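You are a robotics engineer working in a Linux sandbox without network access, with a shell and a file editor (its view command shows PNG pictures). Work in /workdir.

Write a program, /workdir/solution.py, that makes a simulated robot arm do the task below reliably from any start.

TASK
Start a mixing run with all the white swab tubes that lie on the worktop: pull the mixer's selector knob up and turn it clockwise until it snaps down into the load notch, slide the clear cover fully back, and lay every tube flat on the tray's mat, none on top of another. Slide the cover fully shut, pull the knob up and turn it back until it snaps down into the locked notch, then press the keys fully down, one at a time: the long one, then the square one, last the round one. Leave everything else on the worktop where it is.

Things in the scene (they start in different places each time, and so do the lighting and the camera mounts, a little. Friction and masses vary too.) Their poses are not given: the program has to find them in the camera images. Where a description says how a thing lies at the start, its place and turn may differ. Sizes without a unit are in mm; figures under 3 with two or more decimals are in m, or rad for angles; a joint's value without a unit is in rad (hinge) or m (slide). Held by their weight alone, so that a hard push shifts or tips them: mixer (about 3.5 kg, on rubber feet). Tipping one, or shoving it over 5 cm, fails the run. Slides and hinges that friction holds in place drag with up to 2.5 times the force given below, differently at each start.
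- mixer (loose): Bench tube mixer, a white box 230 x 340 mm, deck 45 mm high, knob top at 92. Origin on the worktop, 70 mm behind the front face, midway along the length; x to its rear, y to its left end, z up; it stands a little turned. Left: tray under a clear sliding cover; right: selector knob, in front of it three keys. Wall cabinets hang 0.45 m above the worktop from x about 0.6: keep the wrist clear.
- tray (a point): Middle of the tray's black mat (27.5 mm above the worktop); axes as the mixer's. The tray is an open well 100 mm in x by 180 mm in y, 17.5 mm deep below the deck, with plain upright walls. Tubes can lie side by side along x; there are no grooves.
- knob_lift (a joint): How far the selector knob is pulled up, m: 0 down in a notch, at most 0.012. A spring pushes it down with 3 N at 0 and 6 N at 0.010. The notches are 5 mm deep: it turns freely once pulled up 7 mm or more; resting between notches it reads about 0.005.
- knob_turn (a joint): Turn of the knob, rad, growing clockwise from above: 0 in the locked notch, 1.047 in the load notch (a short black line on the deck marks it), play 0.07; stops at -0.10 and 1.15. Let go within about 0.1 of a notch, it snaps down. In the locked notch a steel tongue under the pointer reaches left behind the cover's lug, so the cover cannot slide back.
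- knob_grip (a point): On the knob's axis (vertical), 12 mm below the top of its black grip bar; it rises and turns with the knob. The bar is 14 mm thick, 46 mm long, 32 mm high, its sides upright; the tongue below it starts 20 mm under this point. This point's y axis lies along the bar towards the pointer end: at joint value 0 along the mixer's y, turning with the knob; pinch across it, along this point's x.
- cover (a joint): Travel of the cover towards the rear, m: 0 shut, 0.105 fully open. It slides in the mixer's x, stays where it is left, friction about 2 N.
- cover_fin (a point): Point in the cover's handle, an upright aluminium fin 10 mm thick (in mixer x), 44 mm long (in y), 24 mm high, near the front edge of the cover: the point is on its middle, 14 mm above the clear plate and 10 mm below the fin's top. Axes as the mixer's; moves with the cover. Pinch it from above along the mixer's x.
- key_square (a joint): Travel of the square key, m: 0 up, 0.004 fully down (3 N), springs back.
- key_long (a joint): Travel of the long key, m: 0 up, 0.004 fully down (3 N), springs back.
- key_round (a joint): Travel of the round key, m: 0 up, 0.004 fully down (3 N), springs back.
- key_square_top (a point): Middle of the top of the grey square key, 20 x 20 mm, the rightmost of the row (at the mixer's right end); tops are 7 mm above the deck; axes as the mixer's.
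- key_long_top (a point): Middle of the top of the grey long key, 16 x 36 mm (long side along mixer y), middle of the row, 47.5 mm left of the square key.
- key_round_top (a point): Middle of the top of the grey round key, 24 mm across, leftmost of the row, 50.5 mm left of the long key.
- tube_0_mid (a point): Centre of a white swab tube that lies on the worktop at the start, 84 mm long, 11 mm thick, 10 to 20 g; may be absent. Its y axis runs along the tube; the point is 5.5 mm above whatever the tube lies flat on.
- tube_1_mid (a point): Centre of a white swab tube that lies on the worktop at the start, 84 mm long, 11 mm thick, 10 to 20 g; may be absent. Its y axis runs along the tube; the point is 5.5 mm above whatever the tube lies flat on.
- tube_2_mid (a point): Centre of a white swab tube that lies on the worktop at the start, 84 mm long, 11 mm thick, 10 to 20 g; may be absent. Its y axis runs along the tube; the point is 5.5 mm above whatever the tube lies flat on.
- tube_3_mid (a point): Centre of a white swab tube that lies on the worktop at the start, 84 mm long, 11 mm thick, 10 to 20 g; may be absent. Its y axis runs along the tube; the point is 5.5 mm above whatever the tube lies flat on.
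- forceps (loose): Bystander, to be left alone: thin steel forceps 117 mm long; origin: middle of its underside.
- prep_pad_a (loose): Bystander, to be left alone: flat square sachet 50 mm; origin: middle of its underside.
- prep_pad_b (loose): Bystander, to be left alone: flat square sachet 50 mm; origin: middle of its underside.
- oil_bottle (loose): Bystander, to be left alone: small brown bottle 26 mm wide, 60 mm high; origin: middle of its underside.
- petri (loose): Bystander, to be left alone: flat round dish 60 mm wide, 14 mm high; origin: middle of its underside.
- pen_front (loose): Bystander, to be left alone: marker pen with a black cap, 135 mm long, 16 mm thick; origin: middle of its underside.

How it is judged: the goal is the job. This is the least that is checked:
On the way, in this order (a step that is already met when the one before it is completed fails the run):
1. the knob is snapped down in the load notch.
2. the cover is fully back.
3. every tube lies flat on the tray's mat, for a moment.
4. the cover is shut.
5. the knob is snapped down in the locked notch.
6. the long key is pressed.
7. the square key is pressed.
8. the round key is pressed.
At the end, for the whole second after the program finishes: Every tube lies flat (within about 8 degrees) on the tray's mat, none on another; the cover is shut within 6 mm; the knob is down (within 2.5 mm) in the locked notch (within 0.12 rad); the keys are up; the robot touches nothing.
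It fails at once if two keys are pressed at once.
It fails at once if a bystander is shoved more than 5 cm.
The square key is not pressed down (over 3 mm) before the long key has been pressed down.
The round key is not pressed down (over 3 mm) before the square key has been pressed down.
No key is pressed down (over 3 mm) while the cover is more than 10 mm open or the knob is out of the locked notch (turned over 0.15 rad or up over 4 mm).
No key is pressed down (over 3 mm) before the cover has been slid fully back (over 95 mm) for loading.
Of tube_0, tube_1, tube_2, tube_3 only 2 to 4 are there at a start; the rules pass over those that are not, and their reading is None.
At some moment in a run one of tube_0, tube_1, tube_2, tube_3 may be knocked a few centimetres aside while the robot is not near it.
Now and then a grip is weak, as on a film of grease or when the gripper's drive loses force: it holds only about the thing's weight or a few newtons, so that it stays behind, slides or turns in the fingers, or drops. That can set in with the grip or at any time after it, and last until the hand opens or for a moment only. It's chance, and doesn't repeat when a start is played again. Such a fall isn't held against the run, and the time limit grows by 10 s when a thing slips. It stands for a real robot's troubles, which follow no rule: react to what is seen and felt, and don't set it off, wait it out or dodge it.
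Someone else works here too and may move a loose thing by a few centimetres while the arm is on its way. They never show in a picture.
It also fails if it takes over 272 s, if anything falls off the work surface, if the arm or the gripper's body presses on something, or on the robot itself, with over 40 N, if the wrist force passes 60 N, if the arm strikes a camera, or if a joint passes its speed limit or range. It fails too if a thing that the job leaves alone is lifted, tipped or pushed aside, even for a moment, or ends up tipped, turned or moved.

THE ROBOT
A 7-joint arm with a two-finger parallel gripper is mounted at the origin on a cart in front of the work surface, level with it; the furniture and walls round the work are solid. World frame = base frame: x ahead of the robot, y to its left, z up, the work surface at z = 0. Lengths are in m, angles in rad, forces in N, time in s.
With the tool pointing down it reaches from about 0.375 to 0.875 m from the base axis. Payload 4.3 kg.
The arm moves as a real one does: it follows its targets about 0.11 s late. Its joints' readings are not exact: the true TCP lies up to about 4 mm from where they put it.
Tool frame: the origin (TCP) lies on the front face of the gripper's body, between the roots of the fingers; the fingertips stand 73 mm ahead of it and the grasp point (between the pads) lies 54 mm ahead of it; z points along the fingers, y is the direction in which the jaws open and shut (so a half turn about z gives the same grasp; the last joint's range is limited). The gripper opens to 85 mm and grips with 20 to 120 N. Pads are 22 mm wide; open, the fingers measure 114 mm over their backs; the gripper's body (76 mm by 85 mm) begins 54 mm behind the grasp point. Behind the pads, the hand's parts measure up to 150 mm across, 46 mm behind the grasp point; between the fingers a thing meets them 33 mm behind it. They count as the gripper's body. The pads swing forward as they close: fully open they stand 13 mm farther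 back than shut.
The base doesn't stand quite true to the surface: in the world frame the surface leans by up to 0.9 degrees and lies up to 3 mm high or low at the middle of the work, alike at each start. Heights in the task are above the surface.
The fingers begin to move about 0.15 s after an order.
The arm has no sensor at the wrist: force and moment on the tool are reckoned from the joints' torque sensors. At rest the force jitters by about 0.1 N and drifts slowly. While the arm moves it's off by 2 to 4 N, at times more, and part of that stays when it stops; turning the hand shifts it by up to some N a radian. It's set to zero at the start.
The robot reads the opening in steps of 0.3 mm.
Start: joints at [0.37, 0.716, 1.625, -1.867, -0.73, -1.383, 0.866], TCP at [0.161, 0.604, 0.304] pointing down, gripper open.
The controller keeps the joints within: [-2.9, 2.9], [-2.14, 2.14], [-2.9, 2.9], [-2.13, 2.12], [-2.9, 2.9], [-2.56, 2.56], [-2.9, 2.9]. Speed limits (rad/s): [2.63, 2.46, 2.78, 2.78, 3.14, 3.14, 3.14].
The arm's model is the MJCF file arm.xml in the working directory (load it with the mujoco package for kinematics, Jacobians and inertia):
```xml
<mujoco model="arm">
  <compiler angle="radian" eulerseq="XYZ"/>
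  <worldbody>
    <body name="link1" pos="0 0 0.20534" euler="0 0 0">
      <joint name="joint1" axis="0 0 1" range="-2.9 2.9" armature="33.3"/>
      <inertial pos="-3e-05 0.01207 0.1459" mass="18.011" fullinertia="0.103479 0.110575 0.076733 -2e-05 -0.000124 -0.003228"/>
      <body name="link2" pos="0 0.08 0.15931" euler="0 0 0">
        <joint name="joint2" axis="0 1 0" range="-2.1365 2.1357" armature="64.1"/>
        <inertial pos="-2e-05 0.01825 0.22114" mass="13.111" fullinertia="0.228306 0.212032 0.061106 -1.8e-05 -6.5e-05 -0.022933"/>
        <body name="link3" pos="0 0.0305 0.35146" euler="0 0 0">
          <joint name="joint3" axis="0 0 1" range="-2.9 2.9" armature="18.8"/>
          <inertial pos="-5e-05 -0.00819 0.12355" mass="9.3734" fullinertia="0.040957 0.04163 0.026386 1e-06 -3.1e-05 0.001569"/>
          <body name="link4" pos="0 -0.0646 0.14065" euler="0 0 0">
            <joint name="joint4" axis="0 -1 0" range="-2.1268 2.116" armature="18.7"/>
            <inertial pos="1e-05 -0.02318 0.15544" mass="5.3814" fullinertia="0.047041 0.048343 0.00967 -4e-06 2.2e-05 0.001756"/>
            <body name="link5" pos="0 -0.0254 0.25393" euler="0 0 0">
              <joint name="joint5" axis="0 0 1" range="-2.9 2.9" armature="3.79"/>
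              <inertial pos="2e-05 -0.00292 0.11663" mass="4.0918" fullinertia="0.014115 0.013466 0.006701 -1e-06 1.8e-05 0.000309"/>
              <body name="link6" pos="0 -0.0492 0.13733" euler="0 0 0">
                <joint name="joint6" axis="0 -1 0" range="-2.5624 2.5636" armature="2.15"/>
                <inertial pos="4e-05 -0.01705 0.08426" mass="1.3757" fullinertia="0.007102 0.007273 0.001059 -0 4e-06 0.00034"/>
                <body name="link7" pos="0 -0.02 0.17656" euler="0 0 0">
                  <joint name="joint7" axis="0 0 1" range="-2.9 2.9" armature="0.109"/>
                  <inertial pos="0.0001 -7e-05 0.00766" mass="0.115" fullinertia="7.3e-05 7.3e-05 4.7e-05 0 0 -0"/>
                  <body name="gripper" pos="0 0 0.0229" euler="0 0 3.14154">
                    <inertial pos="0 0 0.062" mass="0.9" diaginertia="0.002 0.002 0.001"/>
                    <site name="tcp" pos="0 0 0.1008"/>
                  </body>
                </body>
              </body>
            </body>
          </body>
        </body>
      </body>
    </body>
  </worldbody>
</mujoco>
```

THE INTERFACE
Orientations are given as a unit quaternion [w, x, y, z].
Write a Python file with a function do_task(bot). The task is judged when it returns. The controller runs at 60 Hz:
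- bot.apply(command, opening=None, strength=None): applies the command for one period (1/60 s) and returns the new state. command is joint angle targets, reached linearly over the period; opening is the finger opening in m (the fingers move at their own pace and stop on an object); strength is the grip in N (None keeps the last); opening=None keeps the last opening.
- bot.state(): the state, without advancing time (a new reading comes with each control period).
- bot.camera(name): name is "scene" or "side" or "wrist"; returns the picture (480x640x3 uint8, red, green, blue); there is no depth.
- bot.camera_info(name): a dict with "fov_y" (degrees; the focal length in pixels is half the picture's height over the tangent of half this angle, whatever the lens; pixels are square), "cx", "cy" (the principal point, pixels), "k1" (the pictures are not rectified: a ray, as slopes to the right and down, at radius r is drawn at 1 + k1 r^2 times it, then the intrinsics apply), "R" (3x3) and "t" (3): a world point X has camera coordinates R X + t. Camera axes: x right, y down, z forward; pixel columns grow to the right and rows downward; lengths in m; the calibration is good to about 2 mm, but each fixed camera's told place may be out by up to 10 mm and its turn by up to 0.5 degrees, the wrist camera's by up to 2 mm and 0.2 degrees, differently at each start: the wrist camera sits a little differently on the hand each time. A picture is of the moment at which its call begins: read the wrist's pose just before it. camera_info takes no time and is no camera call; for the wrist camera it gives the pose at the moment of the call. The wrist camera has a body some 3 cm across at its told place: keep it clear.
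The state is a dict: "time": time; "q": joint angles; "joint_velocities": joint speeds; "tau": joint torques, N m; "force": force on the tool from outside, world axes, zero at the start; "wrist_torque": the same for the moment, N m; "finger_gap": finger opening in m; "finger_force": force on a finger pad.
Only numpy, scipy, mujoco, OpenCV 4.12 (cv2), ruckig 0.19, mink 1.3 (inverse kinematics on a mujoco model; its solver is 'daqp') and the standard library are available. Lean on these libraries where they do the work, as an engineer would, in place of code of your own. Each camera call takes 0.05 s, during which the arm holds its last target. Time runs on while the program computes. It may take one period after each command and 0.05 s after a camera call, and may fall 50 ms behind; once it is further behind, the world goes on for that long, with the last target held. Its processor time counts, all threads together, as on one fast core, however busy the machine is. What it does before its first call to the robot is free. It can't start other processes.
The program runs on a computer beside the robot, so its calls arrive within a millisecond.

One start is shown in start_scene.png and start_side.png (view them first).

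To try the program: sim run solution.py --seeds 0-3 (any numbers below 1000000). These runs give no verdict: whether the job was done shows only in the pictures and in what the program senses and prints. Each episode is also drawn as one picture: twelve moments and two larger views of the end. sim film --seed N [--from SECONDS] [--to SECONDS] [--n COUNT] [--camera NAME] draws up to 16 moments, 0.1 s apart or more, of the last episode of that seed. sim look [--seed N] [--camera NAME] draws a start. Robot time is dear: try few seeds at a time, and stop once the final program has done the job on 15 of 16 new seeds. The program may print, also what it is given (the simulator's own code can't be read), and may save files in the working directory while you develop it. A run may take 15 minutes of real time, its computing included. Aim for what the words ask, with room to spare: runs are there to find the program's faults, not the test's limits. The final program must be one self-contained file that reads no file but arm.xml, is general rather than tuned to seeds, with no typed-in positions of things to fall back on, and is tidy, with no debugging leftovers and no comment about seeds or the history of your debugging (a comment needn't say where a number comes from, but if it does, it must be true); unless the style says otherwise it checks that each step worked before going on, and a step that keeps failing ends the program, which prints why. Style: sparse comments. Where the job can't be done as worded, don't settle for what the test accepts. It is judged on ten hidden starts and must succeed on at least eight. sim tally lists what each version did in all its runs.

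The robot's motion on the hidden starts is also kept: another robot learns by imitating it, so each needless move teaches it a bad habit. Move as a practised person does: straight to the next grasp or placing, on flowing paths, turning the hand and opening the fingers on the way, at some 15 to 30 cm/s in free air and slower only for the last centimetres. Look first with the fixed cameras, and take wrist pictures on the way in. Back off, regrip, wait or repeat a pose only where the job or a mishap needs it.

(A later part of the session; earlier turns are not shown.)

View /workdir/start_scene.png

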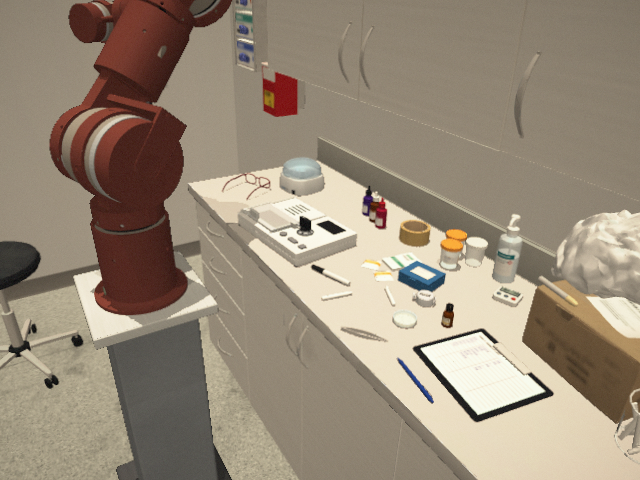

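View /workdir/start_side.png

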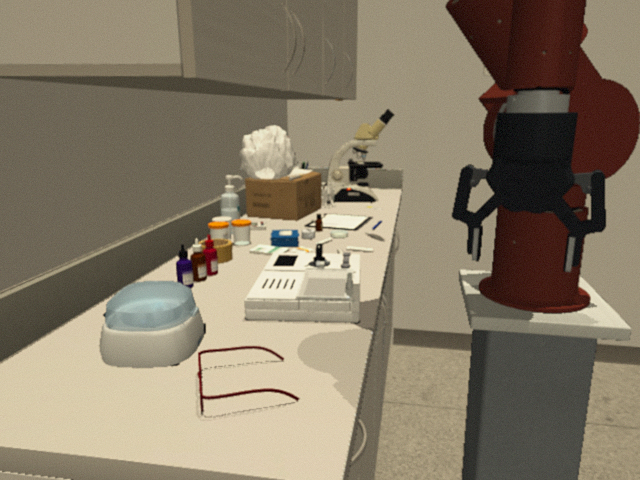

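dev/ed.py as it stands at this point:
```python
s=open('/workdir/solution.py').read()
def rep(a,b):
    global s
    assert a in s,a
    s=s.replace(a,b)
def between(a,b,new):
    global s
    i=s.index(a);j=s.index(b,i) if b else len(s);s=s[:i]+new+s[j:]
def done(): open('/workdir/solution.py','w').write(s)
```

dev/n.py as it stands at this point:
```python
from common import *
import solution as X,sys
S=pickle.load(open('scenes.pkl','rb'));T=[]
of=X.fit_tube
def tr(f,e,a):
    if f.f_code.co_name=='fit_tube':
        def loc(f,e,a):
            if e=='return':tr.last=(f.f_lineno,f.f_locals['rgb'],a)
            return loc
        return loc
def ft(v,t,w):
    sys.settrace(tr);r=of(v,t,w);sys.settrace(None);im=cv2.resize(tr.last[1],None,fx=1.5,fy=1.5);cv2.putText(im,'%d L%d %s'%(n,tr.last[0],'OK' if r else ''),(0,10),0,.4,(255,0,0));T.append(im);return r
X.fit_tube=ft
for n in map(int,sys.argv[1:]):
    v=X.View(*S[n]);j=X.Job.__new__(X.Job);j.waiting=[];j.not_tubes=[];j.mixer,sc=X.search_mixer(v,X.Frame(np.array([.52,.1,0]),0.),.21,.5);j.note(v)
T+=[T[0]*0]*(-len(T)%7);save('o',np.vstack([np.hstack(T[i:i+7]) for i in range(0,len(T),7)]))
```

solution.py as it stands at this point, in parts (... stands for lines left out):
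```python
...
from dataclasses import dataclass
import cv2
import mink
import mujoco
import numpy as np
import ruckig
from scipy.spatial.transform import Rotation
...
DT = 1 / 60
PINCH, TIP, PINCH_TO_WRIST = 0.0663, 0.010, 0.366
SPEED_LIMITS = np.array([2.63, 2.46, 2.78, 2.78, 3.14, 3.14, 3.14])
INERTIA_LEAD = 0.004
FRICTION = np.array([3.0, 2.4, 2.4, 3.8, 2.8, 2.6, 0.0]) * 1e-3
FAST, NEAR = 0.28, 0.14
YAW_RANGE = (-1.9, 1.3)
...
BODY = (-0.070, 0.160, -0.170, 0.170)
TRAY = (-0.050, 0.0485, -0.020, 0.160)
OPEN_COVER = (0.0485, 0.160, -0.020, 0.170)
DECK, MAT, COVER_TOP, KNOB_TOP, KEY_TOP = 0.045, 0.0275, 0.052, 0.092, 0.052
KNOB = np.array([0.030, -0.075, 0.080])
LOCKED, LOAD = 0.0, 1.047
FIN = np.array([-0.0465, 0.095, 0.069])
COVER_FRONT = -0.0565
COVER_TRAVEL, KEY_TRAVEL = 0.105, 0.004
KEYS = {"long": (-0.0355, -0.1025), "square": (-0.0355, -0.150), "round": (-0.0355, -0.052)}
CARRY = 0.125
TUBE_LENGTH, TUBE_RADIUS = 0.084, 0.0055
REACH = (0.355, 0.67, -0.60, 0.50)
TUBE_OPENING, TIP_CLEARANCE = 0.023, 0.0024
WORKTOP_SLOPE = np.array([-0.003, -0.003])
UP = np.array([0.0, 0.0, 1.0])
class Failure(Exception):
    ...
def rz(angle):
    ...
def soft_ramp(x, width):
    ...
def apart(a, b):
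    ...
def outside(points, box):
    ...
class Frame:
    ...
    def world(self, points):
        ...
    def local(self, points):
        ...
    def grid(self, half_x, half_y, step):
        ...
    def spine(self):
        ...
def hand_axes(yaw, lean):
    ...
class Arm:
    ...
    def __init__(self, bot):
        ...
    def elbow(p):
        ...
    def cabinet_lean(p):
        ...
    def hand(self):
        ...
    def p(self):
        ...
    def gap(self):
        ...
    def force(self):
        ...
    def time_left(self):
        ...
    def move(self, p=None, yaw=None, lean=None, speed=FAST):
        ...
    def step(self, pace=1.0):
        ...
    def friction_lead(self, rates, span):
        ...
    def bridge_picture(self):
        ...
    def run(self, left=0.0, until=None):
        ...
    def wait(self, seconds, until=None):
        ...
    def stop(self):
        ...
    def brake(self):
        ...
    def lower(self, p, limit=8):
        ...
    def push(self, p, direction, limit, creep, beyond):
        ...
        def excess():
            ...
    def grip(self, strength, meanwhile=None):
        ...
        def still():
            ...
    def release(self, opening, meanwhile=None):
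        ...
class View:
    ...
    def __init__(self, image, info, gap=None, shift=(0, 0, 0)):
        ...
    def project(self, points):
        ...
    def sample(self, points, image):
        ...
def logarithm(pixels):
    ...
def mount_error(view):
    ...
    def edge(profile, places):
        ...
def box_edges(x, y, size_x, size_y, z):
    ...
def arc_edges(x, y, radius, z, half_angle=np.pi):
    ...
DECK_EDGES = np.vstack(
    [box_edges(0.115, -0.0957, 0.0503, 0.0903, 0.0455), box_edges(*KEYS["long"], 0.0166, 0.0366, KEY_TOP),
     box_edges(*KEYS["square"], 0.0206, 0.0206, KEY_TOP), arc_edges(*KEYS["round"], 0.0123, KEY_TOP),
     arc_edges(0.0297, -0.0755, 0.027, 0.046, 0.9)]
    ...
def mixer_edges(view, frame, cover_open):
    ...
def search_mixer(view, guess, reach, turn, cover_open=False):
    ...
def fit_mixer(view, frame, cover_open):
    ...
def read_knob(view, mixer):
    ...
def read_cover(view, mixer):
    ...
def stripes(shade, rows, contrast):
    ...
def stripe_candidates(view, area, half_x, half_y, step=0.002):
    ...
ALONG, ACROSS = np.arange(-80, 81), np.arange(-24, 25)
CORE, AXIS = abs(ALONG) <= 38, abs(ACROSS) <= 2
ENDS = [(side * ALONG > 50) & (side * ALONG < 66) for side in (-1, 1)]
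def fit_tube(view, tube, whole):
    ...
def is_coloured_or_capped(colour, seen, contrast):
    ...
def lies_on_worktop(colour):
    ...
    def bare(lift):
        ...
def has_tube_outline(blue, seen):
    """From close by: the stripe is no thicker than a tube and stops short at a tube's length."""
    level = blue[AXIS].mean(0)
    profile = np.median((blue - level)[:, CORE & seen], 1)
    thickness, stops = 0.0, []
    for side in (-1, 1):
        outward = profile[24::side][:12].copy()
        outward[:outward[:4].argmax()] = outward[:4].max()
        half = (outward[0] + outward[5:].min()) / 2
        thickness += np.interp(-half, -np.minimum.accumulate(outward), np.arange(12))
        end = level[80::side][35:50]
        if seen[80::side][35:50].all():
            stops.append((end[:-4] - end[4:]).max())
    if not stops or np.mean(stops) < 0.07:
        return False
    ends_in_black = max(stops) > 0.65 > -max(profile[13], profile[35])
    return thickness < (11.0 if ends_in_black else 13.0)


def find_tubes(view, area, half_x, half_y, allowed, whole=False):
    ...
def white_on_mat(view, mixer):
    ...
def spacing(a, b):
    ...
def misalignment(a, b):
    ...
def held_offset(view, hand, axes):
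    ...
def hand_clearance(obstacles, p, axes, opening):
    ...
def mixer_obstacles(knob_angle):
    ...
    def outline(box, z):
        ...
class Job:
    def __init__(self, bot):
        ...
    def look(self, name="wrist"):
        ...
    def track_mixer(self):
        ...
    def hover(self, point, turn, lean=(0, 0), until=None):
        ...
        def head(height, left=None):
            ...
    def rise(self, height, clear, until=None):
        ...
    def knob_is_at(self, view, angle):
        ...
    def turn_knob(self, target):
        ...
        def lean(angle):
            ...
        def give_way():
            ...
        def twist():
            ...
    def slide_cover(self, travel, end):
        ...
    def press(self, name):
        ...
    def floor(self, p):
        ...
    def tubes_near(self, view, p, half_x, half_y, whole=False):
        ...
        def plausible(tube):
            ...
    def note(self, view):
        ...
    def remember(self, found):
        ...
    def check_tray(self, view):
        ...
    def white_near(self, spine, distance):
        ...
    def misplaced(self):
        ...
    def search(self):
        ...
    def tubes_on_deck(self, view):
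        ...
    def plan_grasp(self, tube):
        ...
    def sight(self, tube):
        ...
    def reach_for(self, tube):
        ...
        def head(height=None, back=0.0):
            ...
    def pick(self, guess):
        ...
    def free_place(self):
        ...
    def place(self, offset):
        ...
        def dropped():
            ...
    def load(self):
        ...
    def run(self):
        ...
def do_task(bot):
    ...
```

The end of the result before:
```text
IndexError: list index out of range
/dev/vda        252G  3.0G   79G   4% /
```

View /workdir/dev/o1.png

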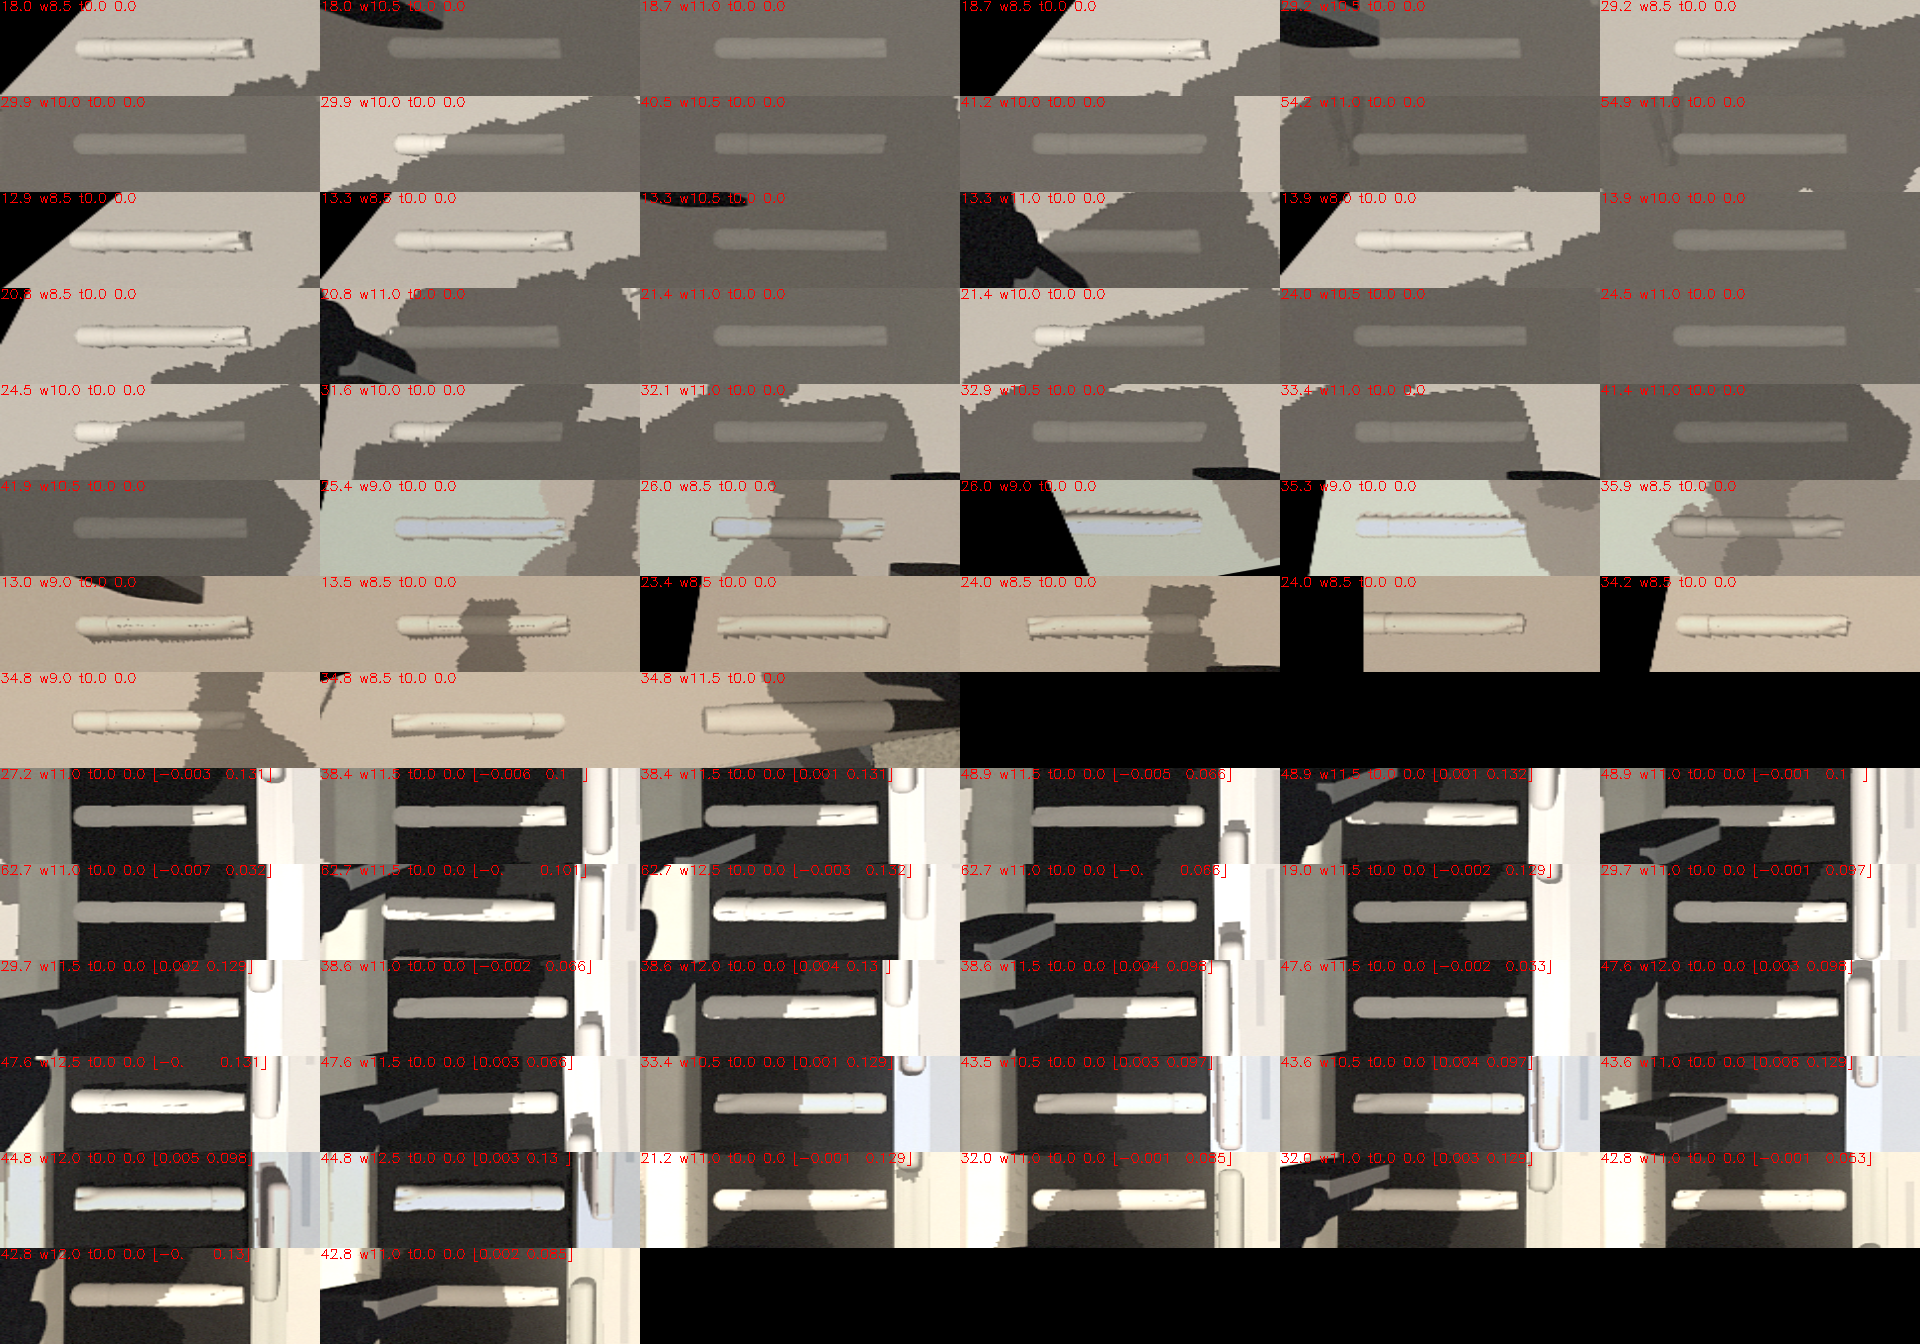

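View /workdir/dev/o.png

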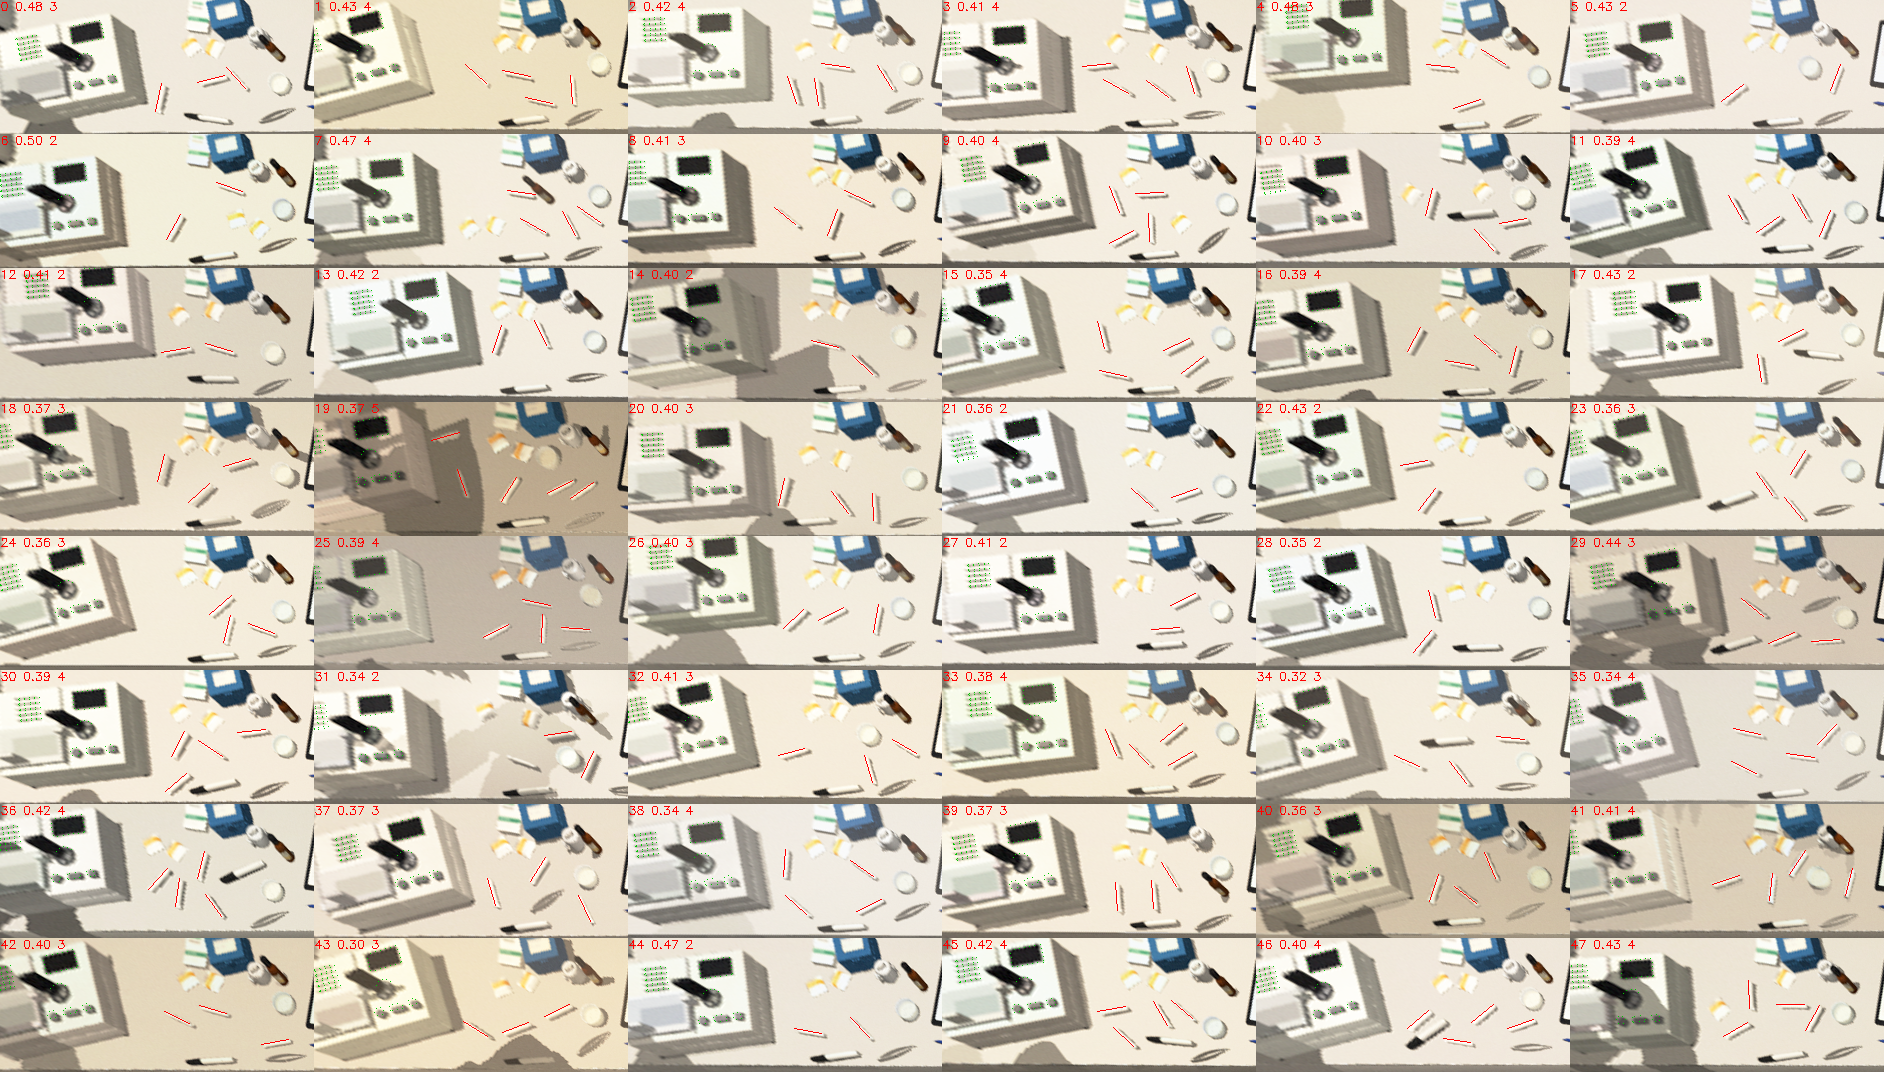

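```bash
cd /workdir/dev && python - <<'E'
from ed import *
rep("(11.0 if ends_in_black","(9.8 if ends_in_black");done()
E
python gal.py w o4898421; cp o.png o1.png; python n.py 31 19 43; grep -n "return None\|return tube if" ../solution.py | sed -n 1,12p;  python -c "
import cv2,numpy as np;a=cv2.imread('o1.png');b=cv2.imread('o.png');cv2.imwrite('o.png',np.vstack([a[:,:b.shape[1]],b]))"
```

View /workdir/dev/o.png

```text
421:            return None
503:            return None
515:        return None
517:        return None
519:        return None
520:    return tube if (lies_on_worktop(colour) if view.far else has_tube_outline(blue, seen)) else None
656:            return None
673:                return None
677:                return None
916:            return None
942:            return None
955:        return None
```

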